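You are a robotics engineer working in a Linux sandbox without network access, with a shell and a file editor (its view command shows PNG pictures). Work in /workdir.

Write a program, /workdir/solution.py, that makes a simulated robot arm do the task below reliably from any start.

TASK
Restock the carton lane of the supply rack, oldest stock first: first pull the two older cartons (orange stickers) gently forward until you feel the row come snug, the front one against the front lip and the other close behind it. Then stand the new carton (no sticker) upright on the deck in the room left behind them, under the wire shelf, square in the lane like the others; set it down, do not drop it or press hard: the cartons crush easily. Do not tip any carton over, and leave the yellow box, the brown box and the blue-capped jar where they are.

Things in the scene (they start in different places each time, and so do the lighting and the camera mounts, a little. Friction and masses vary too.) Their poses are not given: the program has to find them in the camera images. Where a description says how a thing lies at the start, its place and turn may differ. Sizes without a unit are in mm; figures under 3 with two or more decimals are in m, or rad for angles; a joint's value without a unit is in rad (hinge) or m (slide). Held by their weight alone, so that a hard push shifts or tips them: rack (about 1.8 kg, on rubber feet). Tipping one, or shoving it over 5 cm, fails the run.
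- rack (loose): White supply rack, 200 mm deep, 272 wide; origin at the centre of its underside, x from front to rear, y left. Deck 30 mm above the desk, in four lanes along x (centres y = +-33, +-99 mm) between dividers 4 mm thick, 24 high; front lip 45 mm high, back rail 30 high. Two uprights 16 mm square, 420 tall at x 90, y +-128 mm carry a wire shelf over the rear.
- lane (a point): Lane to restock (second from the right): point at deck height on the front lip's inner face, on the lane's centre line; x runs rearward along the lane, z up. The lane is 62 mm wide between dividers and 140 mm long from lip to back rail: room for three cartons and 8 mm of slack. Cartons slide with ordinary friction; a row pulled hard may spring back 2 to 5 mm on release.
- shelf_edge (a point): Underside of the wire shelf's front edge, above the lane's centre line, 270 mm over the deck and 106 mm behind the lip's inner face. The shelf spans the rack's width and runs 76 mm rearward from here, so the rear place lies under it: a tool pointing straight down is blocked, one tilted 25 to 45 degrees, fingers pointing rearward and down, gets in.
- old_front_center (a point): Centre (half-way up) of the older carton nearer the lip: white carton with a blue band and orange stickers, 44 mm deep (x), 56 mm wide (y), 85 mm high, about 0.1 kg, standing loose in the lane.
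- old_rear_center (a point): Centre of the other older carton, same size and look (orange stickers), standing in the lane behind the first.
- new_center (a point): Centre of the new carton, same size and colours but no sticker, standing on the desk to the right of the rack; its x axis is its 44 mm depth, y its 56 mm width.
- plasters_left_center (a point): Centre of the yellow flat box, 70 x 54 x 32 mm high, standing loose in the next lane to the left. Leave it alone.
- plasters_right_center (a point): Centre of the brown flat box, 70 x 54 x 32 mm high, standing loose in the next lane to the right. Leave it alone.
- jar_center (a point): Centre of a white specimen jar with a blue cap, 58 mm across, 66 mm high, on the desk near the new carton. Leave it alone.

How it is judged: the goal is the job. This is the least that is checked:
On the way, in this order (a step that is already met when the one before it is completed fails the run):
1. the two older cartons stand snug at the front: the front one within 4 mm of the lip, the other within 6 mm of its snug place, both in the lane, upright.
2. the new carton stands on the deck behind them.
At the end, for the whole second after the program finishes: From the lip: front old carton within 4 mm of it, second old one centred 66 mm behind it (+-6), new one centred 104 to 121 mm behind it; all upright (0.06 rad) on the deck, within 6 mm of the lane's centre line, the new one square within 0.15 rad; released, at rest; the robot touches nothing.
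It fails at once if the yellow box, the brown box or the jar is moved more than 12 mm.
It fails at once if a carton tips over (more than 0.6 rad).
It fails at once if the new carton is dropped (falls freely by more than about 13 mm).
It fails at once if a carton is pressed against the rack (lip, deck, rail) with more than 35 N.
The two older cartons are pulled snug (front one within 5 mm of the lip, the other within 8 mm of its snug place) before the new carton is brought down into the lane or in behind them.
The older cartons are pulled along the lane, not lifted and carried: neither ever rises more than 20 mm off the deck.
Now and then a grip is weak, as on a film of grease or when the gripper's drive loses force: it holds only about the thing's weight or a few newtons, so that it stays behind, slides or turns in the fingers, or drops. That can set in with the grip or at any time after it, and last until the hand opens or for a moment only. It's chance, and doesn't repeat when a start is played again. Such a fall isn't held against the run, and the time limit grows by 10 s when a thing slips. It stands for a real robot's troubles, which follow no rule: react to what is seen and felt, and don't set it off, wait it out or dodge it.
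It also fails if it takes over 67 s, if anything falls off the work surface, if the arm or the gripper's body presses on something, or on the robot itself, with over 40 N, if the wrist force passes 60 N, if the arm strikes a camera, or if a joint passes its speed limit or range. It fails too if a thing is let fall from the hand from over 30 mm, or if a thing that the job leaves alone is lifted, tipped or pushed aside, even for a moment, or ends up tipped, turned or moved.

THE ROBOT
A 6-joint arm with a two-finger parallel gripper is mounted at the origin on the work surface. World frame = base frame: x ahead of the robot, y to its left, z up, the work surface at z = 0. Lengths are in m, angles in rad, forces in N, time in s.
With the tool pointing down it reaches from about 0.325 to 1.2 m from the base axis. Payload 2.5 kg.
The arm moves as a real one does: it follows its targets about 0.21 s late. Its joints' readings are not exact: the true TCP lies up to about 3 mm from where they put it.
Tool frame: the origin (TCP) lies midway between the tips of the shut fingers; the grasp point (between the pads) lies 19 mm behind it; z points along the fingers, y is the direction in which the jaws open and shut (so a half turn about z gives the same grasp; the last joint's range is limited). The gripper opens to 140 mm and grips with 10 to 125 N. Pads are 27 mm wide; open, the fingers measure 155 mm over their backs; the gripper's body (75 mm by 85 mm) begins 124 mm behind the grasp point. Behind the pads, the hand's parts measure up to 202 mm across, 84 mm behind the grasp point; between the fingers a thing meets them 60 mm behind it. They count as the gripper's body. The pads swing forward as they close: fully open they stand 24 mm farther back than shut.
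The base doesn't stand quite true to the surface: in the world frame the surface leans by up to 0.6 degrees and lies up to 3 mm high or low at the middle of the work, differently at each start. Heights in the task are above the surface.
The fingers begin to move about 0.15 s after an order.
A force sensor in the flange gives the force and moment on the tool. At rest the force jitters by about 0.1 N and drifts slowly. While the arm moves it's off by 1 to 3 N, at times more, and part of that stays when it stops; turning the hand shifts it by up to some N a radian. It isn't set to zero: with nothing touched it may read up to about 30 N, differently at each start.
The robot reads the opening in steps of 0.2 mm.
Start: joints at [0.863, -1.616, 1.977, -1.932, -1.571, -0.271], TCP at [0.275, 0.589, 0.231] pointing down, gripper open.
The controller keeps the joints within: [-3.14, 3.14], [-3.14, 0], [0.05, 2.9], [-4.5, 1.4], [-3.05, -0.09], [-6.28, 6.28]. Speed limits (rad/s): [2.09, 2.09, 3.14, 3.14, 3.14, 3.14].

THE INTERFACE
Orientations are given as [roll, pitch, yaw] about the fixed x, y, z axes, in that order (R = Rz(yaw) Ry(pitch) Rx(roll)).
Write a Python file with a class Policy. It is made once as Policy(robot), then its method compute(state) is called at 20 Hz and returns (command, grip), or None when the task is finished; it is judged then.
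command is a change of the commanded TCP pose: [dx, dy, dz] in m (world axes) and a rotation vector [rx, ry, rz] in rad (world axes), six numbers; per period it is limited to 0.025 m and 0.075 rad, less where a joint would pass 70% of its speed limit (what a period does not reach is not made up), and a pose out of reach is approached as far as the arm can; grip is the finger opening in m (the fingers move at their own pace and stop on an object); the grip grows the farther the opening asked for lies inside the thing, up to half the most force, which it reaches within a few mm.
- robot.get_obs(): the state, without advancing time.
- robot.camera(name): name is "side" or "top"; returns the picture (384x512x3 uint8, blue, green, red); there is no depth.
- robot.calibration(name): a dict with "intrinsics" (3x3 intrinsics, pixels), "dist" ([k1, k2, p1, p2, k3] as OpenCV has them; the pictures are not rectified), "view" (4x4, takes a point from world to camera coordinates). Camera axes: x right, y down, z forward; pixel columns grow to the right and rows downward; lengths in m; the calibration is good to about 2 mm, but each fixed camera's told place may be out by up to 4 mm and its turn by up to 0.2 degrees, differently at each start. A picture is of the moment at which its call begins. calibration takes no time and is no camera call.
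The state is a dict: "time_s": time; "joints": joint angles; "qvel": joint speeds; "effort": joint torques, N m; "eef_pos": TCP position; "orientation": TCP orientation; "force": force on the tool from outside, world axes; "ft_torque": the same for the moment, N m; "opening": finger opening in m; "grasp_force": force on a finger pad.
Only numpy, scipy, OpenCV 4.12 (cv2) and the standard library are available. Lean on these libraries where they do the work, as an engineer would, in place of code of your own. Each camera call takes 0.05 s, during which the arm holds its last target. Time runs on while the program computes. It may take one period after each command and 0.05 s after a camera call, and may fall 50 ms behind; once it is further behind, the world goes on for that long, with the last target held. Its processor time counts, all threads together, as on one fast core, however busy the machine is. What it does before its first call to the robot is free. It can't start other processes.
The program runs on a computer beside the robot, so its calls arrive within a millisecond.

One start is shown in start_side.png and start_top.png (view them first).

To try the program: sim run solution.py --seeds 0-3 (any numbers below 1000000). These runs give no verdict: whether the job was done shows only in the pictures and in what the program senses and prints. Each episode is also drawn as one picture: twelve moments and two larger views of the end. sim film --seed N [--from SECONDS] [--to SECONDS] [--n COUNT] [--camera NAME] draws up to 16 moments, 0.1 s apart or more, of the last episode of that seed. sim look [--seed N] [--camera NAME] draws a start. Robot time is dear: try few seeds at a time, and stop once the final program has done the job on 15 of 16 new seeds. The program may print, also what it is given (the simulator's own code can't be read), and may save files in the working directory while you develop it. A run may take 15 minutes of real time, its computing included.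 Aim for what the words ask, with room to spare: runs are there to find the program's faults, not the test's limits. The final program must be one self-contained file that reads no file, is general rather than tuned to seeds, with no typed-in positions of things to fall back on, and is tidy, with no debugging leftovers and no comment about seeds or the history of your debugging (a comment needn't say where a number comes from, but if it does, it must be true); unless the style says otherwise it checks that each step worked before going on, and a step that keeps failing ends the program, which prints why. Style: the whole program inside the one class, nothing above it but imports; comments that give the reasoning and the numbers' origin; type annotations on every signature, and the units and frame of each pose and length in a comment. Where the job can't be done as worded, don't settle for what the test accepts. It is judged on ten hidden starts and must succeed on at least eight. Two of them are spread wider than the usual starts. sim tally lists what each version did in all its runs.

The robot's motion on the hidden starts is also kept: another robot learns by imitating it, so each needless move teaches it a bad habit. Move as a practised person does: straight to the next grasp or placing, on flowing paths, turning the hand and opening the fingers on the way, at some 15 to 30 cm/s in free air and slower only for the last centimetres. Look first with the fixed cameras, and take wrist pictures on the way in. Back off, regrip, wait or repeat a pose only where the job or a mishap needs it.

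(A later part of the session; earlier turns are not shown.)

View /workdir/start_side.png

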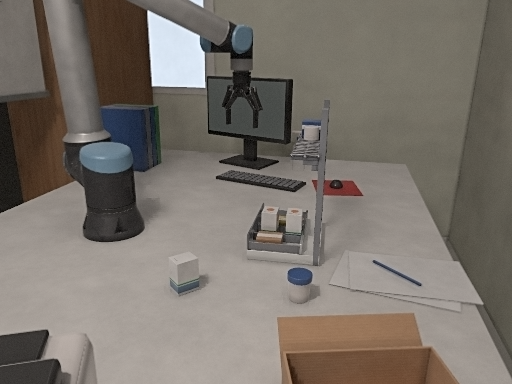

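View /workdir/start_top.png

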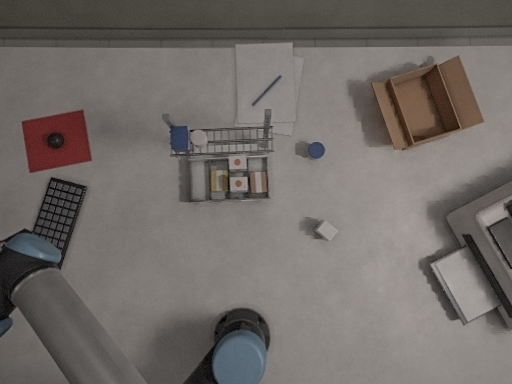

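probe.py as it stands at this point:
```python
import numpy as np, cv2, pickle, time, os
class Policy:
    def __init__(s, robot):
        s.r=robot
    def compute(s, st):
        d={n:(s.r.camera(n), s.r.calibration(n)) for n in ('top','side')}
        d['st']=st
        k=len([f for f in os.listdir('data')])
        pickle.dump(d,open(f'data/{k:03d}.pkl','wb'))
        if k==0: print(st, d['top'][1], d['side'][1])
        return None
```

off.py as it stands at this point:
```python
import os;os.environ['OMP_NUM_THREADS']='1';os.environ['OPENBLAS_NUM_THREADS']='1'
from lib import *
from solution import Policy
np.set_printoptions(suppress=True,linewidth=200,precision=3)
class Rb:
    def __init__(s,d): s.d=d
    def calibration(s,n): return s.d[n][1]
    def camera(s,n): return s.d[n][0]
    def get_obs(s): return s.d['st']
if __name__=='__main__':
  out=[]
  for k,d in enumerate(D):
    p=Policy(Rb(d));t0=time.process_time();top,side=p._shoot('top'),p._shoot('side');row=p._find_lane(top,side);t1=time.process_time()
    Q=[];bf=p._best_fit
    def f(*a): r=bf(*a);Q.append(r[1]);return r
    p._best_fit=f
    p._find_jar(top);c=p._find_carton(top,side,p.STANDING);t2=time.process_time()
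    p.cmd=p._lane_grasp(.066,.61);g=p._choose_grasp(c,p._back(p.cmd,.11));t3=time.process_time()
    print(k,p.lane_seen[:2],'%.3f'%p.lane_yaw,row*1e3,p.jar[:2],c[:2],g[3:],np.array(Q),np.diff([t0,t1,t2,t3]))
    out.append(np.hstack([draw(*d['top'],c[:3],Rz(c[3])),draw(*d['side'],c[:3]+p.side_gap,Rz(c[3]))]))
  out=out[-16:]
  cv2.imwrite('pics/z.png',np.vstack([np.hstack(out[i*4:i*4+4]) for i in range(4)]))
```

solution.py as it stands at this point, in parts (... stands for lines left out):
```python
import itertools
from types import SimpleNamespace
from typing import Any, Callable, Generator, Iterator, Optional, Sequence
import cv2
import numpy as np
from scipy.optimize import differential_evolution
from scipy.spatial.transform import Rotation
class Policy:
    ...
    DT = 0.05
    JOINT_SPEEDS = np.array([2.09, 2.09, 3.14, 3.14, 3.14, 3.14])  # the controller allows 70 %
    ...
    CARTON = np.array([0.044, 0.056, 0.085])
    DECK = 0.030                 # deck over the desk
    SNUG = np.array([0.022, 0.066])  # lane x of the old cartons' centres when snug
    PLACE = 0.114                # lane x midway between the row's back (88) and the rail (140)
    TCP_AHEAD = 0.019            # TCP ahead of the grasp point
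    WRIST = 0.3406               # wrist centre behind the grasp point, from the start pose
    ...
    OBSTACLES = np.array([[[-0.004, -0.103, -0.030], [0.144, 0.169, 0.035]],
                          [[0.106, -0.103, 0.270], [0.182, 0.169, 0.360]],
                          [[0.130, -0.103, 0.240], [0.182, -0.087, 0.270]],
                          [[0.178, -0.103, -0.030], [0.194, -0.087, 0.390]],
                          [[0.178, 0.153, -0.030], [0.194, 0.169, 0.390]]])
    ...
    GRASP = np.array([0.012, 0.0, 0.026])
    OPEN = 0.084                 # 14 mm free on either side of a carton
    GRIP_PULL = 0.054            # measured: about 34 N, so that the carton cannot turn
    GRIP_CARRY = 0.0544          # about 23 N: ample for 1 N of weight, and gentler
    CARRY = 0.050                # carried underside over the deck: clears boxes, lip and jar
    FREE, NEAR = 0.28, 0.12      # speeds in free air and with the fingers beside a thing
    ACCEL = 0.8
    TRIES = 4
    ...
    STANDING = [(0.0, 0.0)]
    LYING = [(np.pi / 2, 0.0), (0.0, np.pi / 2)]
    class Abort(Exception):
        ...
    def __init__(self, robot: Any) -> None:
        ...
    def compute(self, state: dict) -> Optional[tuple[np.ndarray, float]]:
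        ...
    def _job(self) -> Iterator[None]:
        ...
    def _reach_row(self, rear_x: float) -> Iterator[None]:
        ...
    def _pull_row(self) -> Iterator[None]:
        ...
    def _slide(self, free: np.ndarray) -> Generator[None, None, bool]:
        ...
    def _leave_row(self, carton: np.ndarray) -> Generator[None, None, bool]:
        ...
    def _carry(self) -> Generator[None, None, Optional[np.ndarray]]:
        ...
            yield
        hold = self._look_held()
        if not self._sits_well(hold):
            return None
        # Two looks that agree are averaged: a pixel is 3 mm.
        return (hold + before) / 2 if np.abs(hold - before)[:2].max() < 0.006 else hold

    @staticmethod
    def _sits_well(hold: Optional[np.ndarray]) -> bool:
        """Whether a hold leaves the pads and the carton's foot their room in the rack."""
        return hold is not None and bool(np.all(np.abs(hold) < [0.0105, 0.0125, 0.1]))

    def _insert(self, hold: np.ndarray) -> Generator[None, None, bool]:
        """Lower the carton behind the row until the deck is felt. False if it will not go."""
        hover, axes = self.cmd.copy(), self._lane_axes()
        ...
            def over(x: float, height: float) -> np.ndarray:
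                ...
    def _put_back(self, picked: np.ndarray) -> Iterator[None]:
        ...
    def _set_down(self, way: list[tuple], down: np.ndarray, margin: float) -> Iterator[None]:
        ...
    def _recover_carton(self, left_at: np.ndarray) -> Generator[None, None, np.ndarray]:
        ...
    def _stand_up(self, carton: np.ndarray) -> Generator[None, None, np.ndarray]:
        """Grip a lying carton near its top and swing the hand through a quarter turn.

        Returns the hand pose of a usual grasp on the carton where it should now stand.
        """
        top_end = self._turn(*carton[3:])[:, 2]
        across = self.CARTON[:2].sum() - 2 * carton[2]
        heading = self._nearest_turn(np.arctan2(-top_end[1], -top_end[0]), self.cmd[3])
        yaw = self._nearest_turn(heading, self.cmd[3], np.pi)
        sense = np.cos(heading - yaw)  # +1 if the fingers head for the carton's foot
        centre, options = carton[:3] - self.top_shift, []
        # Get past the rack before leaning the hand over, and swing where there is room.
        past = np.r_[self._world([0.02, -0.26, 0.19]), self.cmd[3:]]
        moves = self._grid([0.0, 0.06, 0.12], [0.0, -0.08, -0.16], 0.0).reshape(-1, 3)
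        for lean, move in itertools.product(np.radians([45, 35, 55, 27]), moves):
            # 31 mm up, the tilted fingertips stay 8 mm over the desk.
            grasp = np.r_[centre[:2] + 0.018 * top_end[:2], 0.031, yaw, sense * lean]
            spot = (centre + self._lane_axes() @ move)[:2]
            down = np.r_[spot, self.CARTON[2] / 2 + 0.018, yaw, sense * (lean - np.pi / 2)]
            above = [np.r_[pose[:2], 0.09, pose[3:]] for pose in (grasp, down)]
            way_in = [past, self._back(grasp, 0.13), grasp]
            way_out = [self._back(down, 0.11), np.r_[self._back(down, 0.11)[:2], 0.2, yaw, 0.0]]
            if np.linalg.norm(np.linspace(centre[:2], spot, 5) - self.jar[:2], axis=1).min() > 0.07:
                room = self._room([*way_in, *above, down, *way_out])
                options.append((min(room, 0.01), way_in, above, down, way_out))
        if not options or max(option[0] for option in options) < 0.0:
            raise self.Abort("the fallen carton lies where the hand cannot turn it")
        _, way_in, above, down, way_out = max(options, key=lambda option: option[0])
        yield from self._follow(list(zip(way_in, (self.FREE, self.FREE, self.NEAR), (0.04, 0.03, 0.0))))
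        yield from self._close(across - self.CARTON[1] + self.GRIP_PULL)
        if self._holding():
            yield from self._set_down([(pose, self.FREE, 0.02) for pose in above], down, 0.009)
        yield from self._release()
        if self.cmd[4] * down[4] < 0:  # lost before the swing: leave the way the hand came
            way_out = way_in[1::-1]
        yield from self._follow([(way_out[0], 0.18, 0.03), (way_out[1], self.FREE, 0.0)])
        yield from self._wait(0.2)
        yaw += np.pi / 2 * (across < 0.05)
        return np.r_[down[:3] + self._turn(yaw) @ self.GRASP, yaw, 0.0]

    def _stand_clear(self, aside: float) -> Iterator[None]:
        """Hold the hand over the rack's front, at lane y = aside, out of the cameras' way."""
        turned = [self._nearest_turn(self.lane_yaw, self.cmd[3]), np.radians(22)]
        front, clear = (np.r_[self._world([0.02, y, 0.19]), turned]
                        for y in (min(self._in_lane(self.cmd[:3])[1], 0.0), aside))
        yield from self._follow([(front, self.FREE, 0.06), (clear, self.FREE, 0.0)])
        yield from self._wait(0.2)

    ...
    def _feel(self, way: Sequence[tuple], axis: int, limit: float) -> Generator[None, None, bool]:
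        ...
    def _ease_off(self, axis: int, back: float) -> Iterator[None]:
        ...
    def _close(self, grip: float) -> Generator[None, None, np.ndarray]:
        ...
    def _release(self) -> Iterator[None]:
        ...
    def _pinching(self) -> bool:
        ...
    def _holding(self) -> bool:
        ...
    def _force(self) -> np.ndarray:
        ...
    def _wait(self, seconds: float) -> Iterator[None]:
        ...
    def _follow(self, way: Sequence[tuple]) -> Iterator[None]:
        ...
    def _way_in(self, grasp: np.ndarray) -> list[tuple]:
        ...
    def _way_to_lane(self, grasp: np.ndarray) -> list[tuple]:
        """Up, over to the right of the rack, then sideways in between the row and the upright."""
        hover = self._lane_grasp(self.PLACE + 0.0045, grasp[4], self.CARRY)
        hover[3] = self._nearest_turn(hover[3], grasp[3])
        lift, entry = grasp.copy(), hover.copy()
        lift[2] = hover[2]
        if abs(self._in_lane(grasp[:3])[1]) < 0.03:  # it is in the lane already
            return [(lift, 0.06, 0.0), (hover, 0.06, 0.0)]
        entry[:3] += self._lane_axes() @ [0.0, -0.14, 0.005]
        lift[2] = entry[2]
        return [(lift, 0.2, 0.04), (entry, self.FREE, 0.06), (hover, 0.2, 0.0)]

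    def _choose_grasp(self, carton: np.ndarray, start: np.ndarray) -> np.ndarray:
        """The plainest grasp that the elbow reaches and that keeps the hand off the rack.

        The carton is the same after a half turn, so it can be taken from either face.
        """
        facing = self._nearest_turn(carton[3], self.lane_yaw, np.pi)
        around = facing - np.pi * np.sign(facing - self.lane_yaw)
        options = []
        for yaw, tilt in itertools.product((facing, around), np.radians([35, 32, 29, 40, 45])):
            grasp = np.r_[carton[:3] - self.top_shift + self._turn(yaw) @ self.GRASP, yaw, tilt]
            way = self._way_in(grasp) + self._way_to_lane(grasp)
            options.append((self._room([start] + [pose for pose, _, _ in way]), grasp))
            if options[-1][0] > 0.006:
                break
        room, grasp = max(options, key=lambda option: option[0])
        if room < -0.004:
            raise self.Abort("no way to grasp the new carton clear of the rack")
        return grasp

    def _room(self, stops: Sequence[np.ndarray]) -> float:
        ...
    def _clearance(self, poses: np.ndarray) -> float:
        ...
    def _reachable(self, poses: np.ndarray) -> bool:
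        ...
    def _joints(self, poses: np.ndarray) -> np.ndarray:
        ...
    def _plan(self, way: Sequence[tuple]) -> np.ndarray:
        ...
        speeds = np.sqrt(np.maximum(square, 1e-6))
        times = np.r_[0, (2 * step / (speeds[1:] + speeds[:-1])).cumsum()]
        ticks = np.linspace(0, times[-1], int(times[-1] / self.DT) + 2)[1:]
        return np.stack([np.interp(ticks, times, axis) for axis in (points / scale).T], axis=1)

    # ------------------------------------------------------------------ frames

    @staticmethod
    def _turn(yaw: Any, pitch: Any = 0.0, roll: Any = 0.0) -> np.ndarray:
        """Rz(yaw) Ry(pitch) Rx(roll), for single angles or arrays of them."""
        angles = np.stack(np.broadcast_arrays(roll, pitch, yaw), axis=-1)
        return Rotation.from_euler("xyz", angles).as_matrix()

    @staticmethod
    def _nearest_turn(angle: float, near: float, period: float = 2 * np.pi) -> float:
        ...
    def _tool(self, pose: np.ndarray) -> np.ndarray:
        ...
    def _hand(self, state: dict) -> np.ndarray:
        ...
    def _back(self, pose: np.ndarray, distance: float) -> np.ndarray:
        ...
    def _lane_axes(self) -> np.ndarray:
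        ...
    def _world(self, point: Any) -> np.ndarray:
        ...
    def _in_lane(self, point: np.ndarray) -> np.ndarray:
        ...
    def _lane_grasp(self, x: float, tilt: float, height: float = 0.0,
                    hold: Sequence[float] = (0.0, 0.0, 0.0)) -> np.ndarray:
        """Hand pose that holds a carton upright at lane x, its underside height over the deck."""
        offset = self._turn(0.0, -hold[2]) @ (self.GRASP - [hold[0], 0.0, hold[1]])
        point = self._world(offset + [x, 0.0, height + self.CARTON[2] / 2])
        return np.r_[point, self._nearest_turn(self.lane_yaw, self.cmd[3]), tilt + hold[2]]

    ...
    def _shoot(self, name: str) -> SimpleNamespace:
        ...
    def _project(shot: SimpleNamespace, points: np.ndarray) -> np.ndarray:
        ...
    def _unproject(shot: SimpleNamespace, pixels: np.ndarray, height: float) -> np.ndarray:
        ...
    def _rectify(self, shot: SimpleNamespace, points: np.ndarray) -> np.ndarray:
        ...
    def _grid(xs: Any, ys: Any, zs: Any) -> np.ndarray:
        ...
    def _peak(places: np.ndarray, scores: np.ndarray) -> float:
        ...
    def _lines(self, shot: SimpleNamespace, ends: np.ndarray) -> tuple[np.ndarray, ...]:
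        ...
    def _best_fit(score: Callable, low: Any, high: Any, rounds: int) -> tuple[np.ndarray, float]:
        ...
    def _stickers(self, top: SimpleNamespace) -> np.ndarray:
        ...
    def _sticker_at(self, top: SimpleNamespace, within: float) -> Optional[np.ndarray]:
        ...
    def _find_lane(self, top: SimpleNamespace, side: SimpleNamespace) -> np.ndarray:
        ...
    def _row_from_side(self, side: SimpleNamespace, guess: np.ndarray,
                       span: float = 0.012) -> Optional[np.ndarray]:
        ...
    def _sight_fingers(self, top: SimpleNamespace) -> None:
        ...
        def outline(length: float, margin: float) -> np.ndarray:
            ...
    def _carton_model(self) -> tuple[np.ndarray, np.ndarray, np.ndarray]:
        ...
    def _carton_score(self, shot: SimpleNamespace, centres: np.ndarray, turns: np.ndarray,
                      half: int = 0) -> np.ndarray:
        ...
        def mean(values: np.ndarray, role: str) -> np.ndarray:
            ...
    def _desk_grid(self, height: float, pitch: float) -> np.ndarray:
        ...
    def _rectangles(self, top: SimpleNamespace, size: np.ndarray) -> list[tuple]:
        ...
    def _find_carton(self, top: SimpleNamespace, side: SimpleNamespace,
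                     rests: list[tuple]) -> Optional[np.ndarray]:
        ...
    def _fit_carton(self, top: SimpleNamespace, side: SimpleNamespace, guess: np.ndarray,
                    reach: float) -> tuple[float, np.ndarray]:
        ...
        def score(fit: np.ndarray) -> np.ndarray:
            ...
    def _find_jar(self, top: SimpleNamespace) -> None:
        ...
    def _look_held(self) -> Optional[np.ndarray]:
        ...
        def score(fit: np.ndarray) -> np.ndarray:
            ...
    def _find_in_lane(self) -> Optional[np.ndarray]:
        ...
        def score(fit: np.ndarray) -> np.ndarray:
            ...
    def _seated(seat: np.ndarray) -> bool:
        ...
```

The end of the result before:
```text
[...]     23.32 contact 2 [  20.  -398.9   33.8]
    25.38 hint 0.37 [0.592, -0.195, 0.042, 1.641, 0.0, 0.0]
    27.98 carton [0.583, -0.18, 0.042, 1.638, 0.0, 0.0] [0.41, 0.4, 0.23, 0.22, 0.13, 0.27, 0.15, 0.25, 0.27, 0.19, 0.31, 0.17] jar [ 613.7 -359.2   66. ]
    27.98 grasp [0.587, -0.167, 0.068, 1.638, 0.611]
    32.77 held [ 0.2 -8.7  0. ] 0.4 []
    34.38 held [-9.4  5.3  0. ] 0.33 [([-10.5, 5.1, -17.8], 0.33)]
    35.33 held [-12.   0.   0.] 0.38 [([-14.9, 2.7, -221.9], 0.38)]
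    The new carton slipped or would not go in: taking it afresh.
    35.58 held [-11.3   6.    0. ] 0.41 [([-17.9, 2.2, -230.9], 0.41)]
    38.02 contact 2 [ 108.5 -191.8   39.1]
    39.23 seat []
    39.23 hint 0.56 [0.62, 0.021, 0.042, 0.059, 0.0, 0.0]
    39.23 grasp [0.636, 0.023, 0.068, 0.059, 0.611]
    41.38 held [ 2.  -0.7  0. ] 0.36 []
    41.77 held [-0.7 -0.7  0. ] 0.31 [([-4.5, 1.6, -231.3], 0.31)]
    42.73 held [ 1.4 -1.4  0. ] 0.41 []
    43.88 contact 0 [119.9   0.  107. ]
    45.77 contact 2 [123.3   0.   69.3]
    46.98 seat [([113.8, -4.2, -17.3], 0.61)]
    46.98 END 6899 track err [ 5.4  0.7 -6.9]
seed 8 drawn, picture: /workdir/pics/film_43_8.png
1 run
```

```bash
cd /workdir; cat > e5.py <<'E'
exec(open('ed.py').read())
rep("""        hover[3] = self._nearest_turn(hover[3], grasp[3])
""","")
rep("""        around = facing - np.pi * np.sign(facing - self.lane_yaw)
""","")
rep("(facing, around)","(facing, facing + np.pi)")
rep("so it can be taken from either face.\n","so it can be taken from either face; turning\n        left to reach the far one swings the wrist away from the rack.\n")
rep("self._nearest_turn(self.lane_yaw, self.cmd[3]), tilt + hold[2]]","self.lane_yaw, tilt + hold[2]]")
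rep("""        turned = [self._nearest_turn(self.lane_yaw, self.cmd[3]), np.radians(22)]
        front, clear = (np.r_[self._world([0.02, y, 0.19]), turned]""","""        front, clear = (np.r_[self._world([0.02, y, 0.19]), self.lane_yaw, np.radians(22)]""")
rep("""        heading = self._nearest_turn(np.arctan2(-top_end[1], -top_end[0]), self.cmd[3])
        yaw = self._nearest_turn(heading, self.cmd[3], np.pi)
""","""        heading = np.arctan2(-top_end[1], -top_end[0])
        yaw = self._along_lane(heading)
""")
rep("self._nearest_turn(carton[3], self.lane_yaw, np.pi)","self._along_lane(carton[3])")
cut("    @staticmethod\n    def _nearest_turn","    def _tool",'''    def _along_lane(self, yaw: float) -> float:
        """A yaw or its opposite, whichever is nearer the lane's."""
        return self.lane_yaw + (yaw - self.lane_yaw + np.pi / 2) % np.pi - np.pi / 2

''')
save()
E
python3 e5.py; sed -i "s/k=len(\[f for f in os.listdir('data')\])/k=100+int(abs(d['top'][1]['view'][0,3])*1e8%899)/" probe.py; sim run probe.py --seeds 100-131 | tail -1; ls data | wc -l
sed -i 's/out=out\[-16:\]/out=out[16:];out+=[out[0]*0]*(32-len(out))/; s/for i in range(4)/for i in range(8)/' off.py; python3 off.py | tail -32 | cut -c1-140
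```

View /workdir/pics/z.png

```text
32 run
47
0 [0.483 0.002] -0.147 [ 42.57  105.362] [ 0.608 -0.331] [ 0.45  -0.386] [-0.314  0.611] [0.697 0.555 0.164 0.204] [0.033 0.223 0.001]
1 [0.482 0.025] -0.118 [ 40.086 100.377] [ 0.641 -0.268] [ 0.474 -0.217] [-0.094  0.611] [0.681 0.503 0.218 0.166] [0.03  0.22  0.001]
2 [0.5  0.21] 0.185 [ 34.09  104.609] [ 0.636 -0.257] [ 0.469 -0.327] [-0.312  0.611] [0.508 0.614 0.293 0.294] [0.029 0.213 0.001]
3 [0.49  0.073] 0.054 [ 33.022 111.664] [ 0.454 -0.298] [ 0.652 -0.196] [-0.198  0.611] [0.812 0.539 0.318 0.315] [0.03  0.216 0.001]
4 [0.491 0.006] -0.122 [ 38.839 111.825] [ 0.481 -0.303] [ 0.577 -0.396] [-1.004  0.611] [0.512 0.404 0.178 0.18 ] [0.029 0.222 0.001]
5 [0.416 0.065] -0.052 [30.851 94.176] [ 0.307 -0.422] [ 0.574 -0.365] [-0.764  0.611] [0.448 0.512 0.516 0.668] [0.03  0.222 0.001]
6 [0.518 0.047] -0.071 [ 34.267 111.162] [ 0.621 -0.302] [ 0.385 -0.252] [-0.652  0.559] [0.702 0.521 0.278 0.288] [0.03  0.213 0.002]
7 [0.454 0.051] -0.013 [ 47.41  110.275] [ 0.606 -0.283] [ 0.406 -0.251] [-0.409  0.611] [0.587 0.721 0.319 0.289] [0.03  0.216 0.001]
8 [0.511 0.2  ] 0.126 [43.804 95.426] [ 0.614 -0.359] [ 0.384 -0.373] [-0.792  0.611] [0.627 0.513 0.289 0.252] [0.03  0.214 0.001]
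9 [ 0.433 -0.08 ] 0.120 [40.792 93.23 ] [ 0.416 -0.243] [ 0.601 -0.247] [0.138 0.611] [0.699 0.546 0.234 0.229] [0.03  0.221 0.001]
10 [ 0.443 -0.052] -0.100 [ 38.086 102.304] [ 0.413 -0.278] [ 0.551 -0.349] [-0.062  0.611] [0.538 0.421 0.25  0.209] [0.031 0.229 0.001]
11 [0.417 0.173] -0.139 [ 33.504 116.005] [ 0.438 -0.375] [ 0.564 -0.423] [-0.809  0.611] [0.564 0.409 0.304 0.296] [0.03  0.219 0.001]
12 [0.552 0.04 ] -0.085 [ 35.189 113.471] [ 0.435 -0.247] [ 0.694 -0.183] [0.114 0.611] [0.79  0.566 0.475 0.451] [0.031 0.218 0.001]
13 [0.508 0.008] -0.057 [ 31.408 114.45 ] [ 0.636 -0.272] [ 0.401 -0.373] [-0.294  0.611] [0.614 0.463 0.269 0.224] [0.03  0.222 0.001]
14 [0.456 0.095] 0.154 [ 41.441 105.271] [ 0.591 -0.386] [ 0.376 -0.347] [-0.467  0.611] [0.678 0.478 0.241 0.264] [0.03  0.225 0.001]
15 [0.442 0.039] -0.134 [ 38.831 102.915] [ 0.616 -0.291] [ 0.372 -0.375] [-0.436  0.611] [0.669 0.518 0.255 0.251] [0.03  0.226 0.001]
16 [0.387 0.169] -0.002 [ 31.12  104.796] [ 0.626 -0.34 ] [ 0.398 -0.176] [3.283 0.611] [0.713 0.555 0.399 0.365] [0.03  0.213 0.003]
17 [0.462 0.108] 0.137 [30.76  98.656] [ 0.64  -0.364] [ 0.454 -0.405] [-0.815  0.611] [0.606 0.451 0.283 0.347] [0.03  0.218 0.001]
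18 [0.549 0.115] 0.100 [ 41.083 114.37 ] [ 0.435 -0.31 ] [ 0.623 -0.34 ] [-0.723  0.611] [0.469 0.417 0.238 0.212] [0.03  0.223 0.001]
19 [0.545 0.091] 0.168 [ 43.498 115.561] [ 0.449 -0.298] [ 0.687 -0.177] [-0.691  0.611] [0.61  0.442 0.288 0.259] [0.032 0.225 0.001]
20 [ 0.525 -0.012] 0.061 [35.986 92.627] [ 0.498 -0.362] [ 0.674 -0.235] [0.109 0.611] [0.592 0.763 0.313 0.278] [0.031 0.218 0.001]
21 [0.469 0.032] 0.060 [ 35.633 116.53 ] [ 0.603 -0.317] [ 0.446 -0.42 ] [-0.734  0.611] [0.7   0.479 0.249 0.234] [0.03  0.222 0.001]
22 [0.453 0.054] -0.006 [ 42.764 110.353] [ 0.642 -0.319] [ 0.444 -0.315] [-0.396  0.611] [0.725 0.555 0.263 0.252] [0.031 0.22  0.001]
23 [0.5   0.055] -0.096 [ 32.436 108.484] [ 0.638 -0.308] [ 0.491 -0.265] [-0.019  0.611] [0.707 0.595 0.262 0.221] [0.03  0.226 0.001]
24 [0.55  0.171] 0.197 [ 34.707 107.62 ] [ 0.701 -0.341] [ 0.393 -0.245] [-0.276  0.611] [0.744 0.544 0.236 0.227] [0.031 0.224 0.001]
25 [0.597 0.09 ] 0.009 [ 46.03  101.223] [ 0.609 -0.342] [ 0.528 -0.389] [2.438 0.611] [0.713 0.525 0.177 0.185] [0.031 0.23  0.005]
26 [ 0.443 -0.014] -0.078 [ 43.192 114.108] [ 0.638 -0.298] [ 0.423 -0.404] [-0.112  0.611] [0.647 0.458 0.406 0.408] [0.031 0.228 0.001]
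27 [0.407 0.106] -0.032 [ 41.009 107.269] [ 0.653 -0.342] [ 0.369 -0.408] [-0.243  0.506] [0.652 0.461 0.596 0.472] [0.031 0.226 0.002]
Traceback (most recent call last):
  File "/workdir/off.py", line 18, in <module>
    p.cmd=p._lane_grasp(.066,.61);g=p._choose_grasp(c,p._back(p.cmd,.11));t3=time.process_time()
                                    ~~~~~~~~~~~~~~~^^^^^^^^^^^^^^^^^^^^^^
  File "/workdir/solution.py", line 496, in _choose_grasp
    facing = self._along_lane(carton[3])
                              ~~~~~~^^^
TypeError: 'NoneType' object is not subscriptable
```

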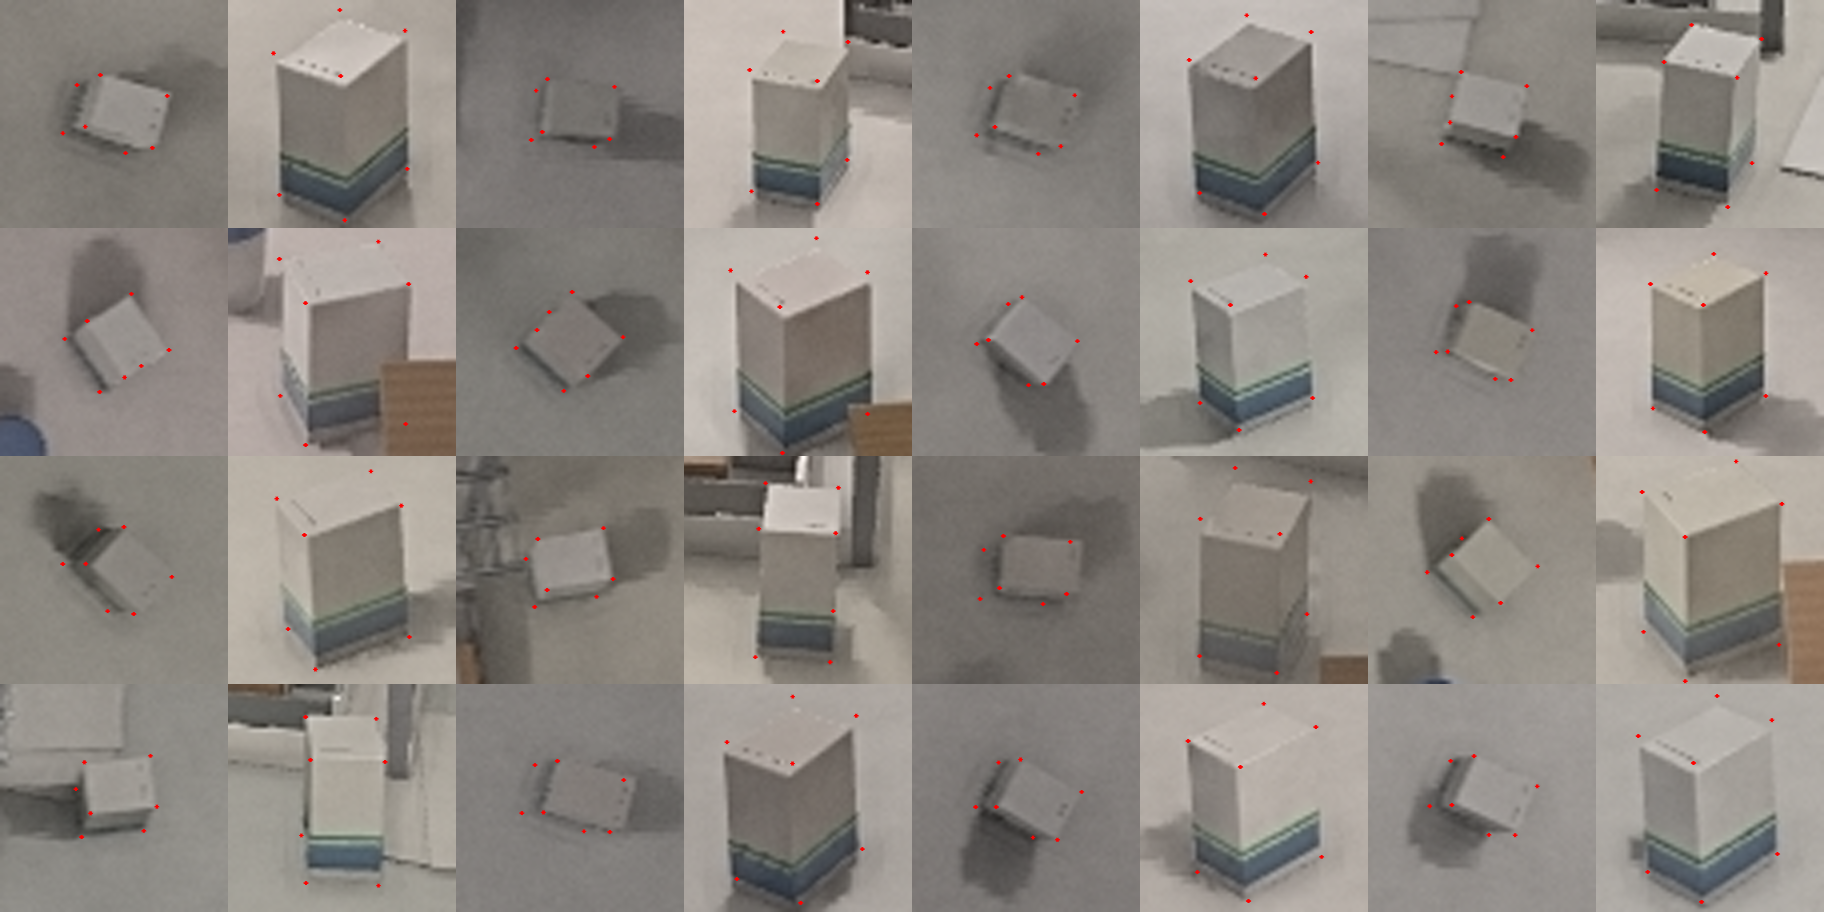

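```bash
cd /workdir; python3 - <<'E'
t=open('off.py').read()
t=t.replace("    p.cmd=p._lane_grasp(.066","    if c is None: print(k,'NONE',p.lane_seen,Q);out.append(out[0]*0);bad.append(k);continue\n    p.cmd=p._lane_grasp(.066").replace("  out=[]","  out=[];bad=[]")
t+="  if bad: cv2.imwrite('pics/y.png',np.vstack([np.hstack([cv2.resize(D[k][n][0],None,fx=1.8,fy=1.8,interpolation=2) for n in('top','side')]) for k in bad[:3]]))\n"
open('off.py','w').write(t)
E
python3 off.py | tail -19 | cut -c1-140
```

View /workdir/pics/z.png

View /workdir/pics/y.png

```text
28 NONE [ 0.535 -0.037  0.03 ] [np.float64(0.3259554722140282), np.float64(0.30089732618509474), np.float64(0.22584382931594993), np.float64
29 [0.449 0.042] 0.026 [35.043 96.044] [ 0.611 -0.326] [ 0.387 -0.327] [-0.068  0.611] [0.65  0.479 0.303 0.308] [0.031 0.227 0.001]
30 [0.481 0.067] -0.143 [ 33.095 102.433] [ 0.404 -0.293] [ 0.656 -0.259] [-0.203  0.611] [0.66  0.518 0.26  0.25 ] [0.03  0.219 0.001]
31 [0.443 0.067] 0.108 [38.964 97.442] [ 0.444 -0.275] [ 0.607 -0.36 ] [-0.945  0.611] [0.483 0.342 0.263 0.295] [0.03  0.226 0.001]
32 [0.524 0.128] -0.100 [ 42.298 106.248] [ 0.628 -0.317] [ 0.477 -0.419] [-1.002  0.611] [0.719 0.577 0.29  0.246] [0.03  0.227 0.001]
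33 [0.58  0.122] -0.081 [ 38.753 103.748] [ 0.735 -0.292] [ 0.408 -0.204] [-0.616  0.559] [0.766 0.603 0.183 0.18 ] [0.032 0.219 0.002]
34 [0.518 0.162] 0.023 [ 36.461 106.972] [ 0.618 -0.36 ] [ 0.51  -0.358] [-0.699  0.611] [0.683 0.503 0.348 0.21 ] [0.028 0.219 0.001]
35 [0.545 0.154] 0.182 [ 37.93  100.122] [ 0.683 -0.443] [ 0.454 -0.343] [-0.422  0.611] [0.64  0.484 0.233 0.227] [0.03  0.221 0.001]
36 NONE [0.563 0.173 0.03 ] [np.float64(0.23656454099593302), np.float64(0.2561402994228862), np.float64(0.16905449078105486), np.float64(0.
37 [0.485 0.002] -0.046 [ 41.269 116.263] [ 0.49  -0.327] [ 0.64  -0.206] [2.382 0.611] [0.561 0.465 0.331 0.328] [0.03  0.216 0.005]
38 [ 0.545 -0.047] 0.049 [38.837 97.47 ] [ 0.63  -0.308] [ 0.419 -0.384] [-0.511  0.611] [0.667 0.516 0.387 0.34 ] [0.029 0.216 0.001]
39 [0.418 0.138] -0.029 [37.728 97.373] [ 0.618 -0.288] [ 0.371 -0.215] [2.955 0.611] [0.426 0.342 0.304 0.234] [0.03  0.216 0.003]
40 [0.425 0.045] -0.029 [ 34.652 104.268] [ 0.607 -0.3  ] [ 0.374 -0.268] [-0.377  0.559] [0.728 0.477 0.244 0.266] [0.031 0.211 0.002]
41 [0.533 0.089] -0.105 [ 36.652 107.914] [ 0.447 -0.345] [ 0.671 -0.195] [-0.714  0.611] [0.709 0.537 0.305 0.329] [0.03  0.22  0.001]
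42 [ 0.438 -0.059] 0.083 [ 39.566 115.45 ] [ 0.444 -0.323] [ 0.552 -0.388] [-0.715  0.611] [0.704 0.528 0.312 0.3  ] [0.03  0.215 0.001]
43 NONE [ 0.513 -0.055  0.03 ] [np.float64(0.36353305954713555), np.float64(0.2882453232124605), np.float64(0.33129806311779486), np.float64
44 [ 0.486 -0.043] 0.151 [ 44.012 109.599] [ 0.413 -0.386] [ 0.645 -0.291] [-0.538  0.611] [0.633 0.434 0.235 0.211] [0.031 0.225 0.001]
45 [0.436 0.075] 0.080 [42.997 99.32 ] [ 0.45  -0.309] [ 0.673 -0.216] [-0.175  0.611] [0.585 0.653 0.314 0.296] [0.031 0.215 0.001]
46 [0.558 0.068] -0.083 [ 33.027 102.061] [ 0.458 -0.361] [ 0.66  -0.256] [-0.297  0.611] [0.726 0.501 0.183 0.105] [0.029 0.223 0.001]
```

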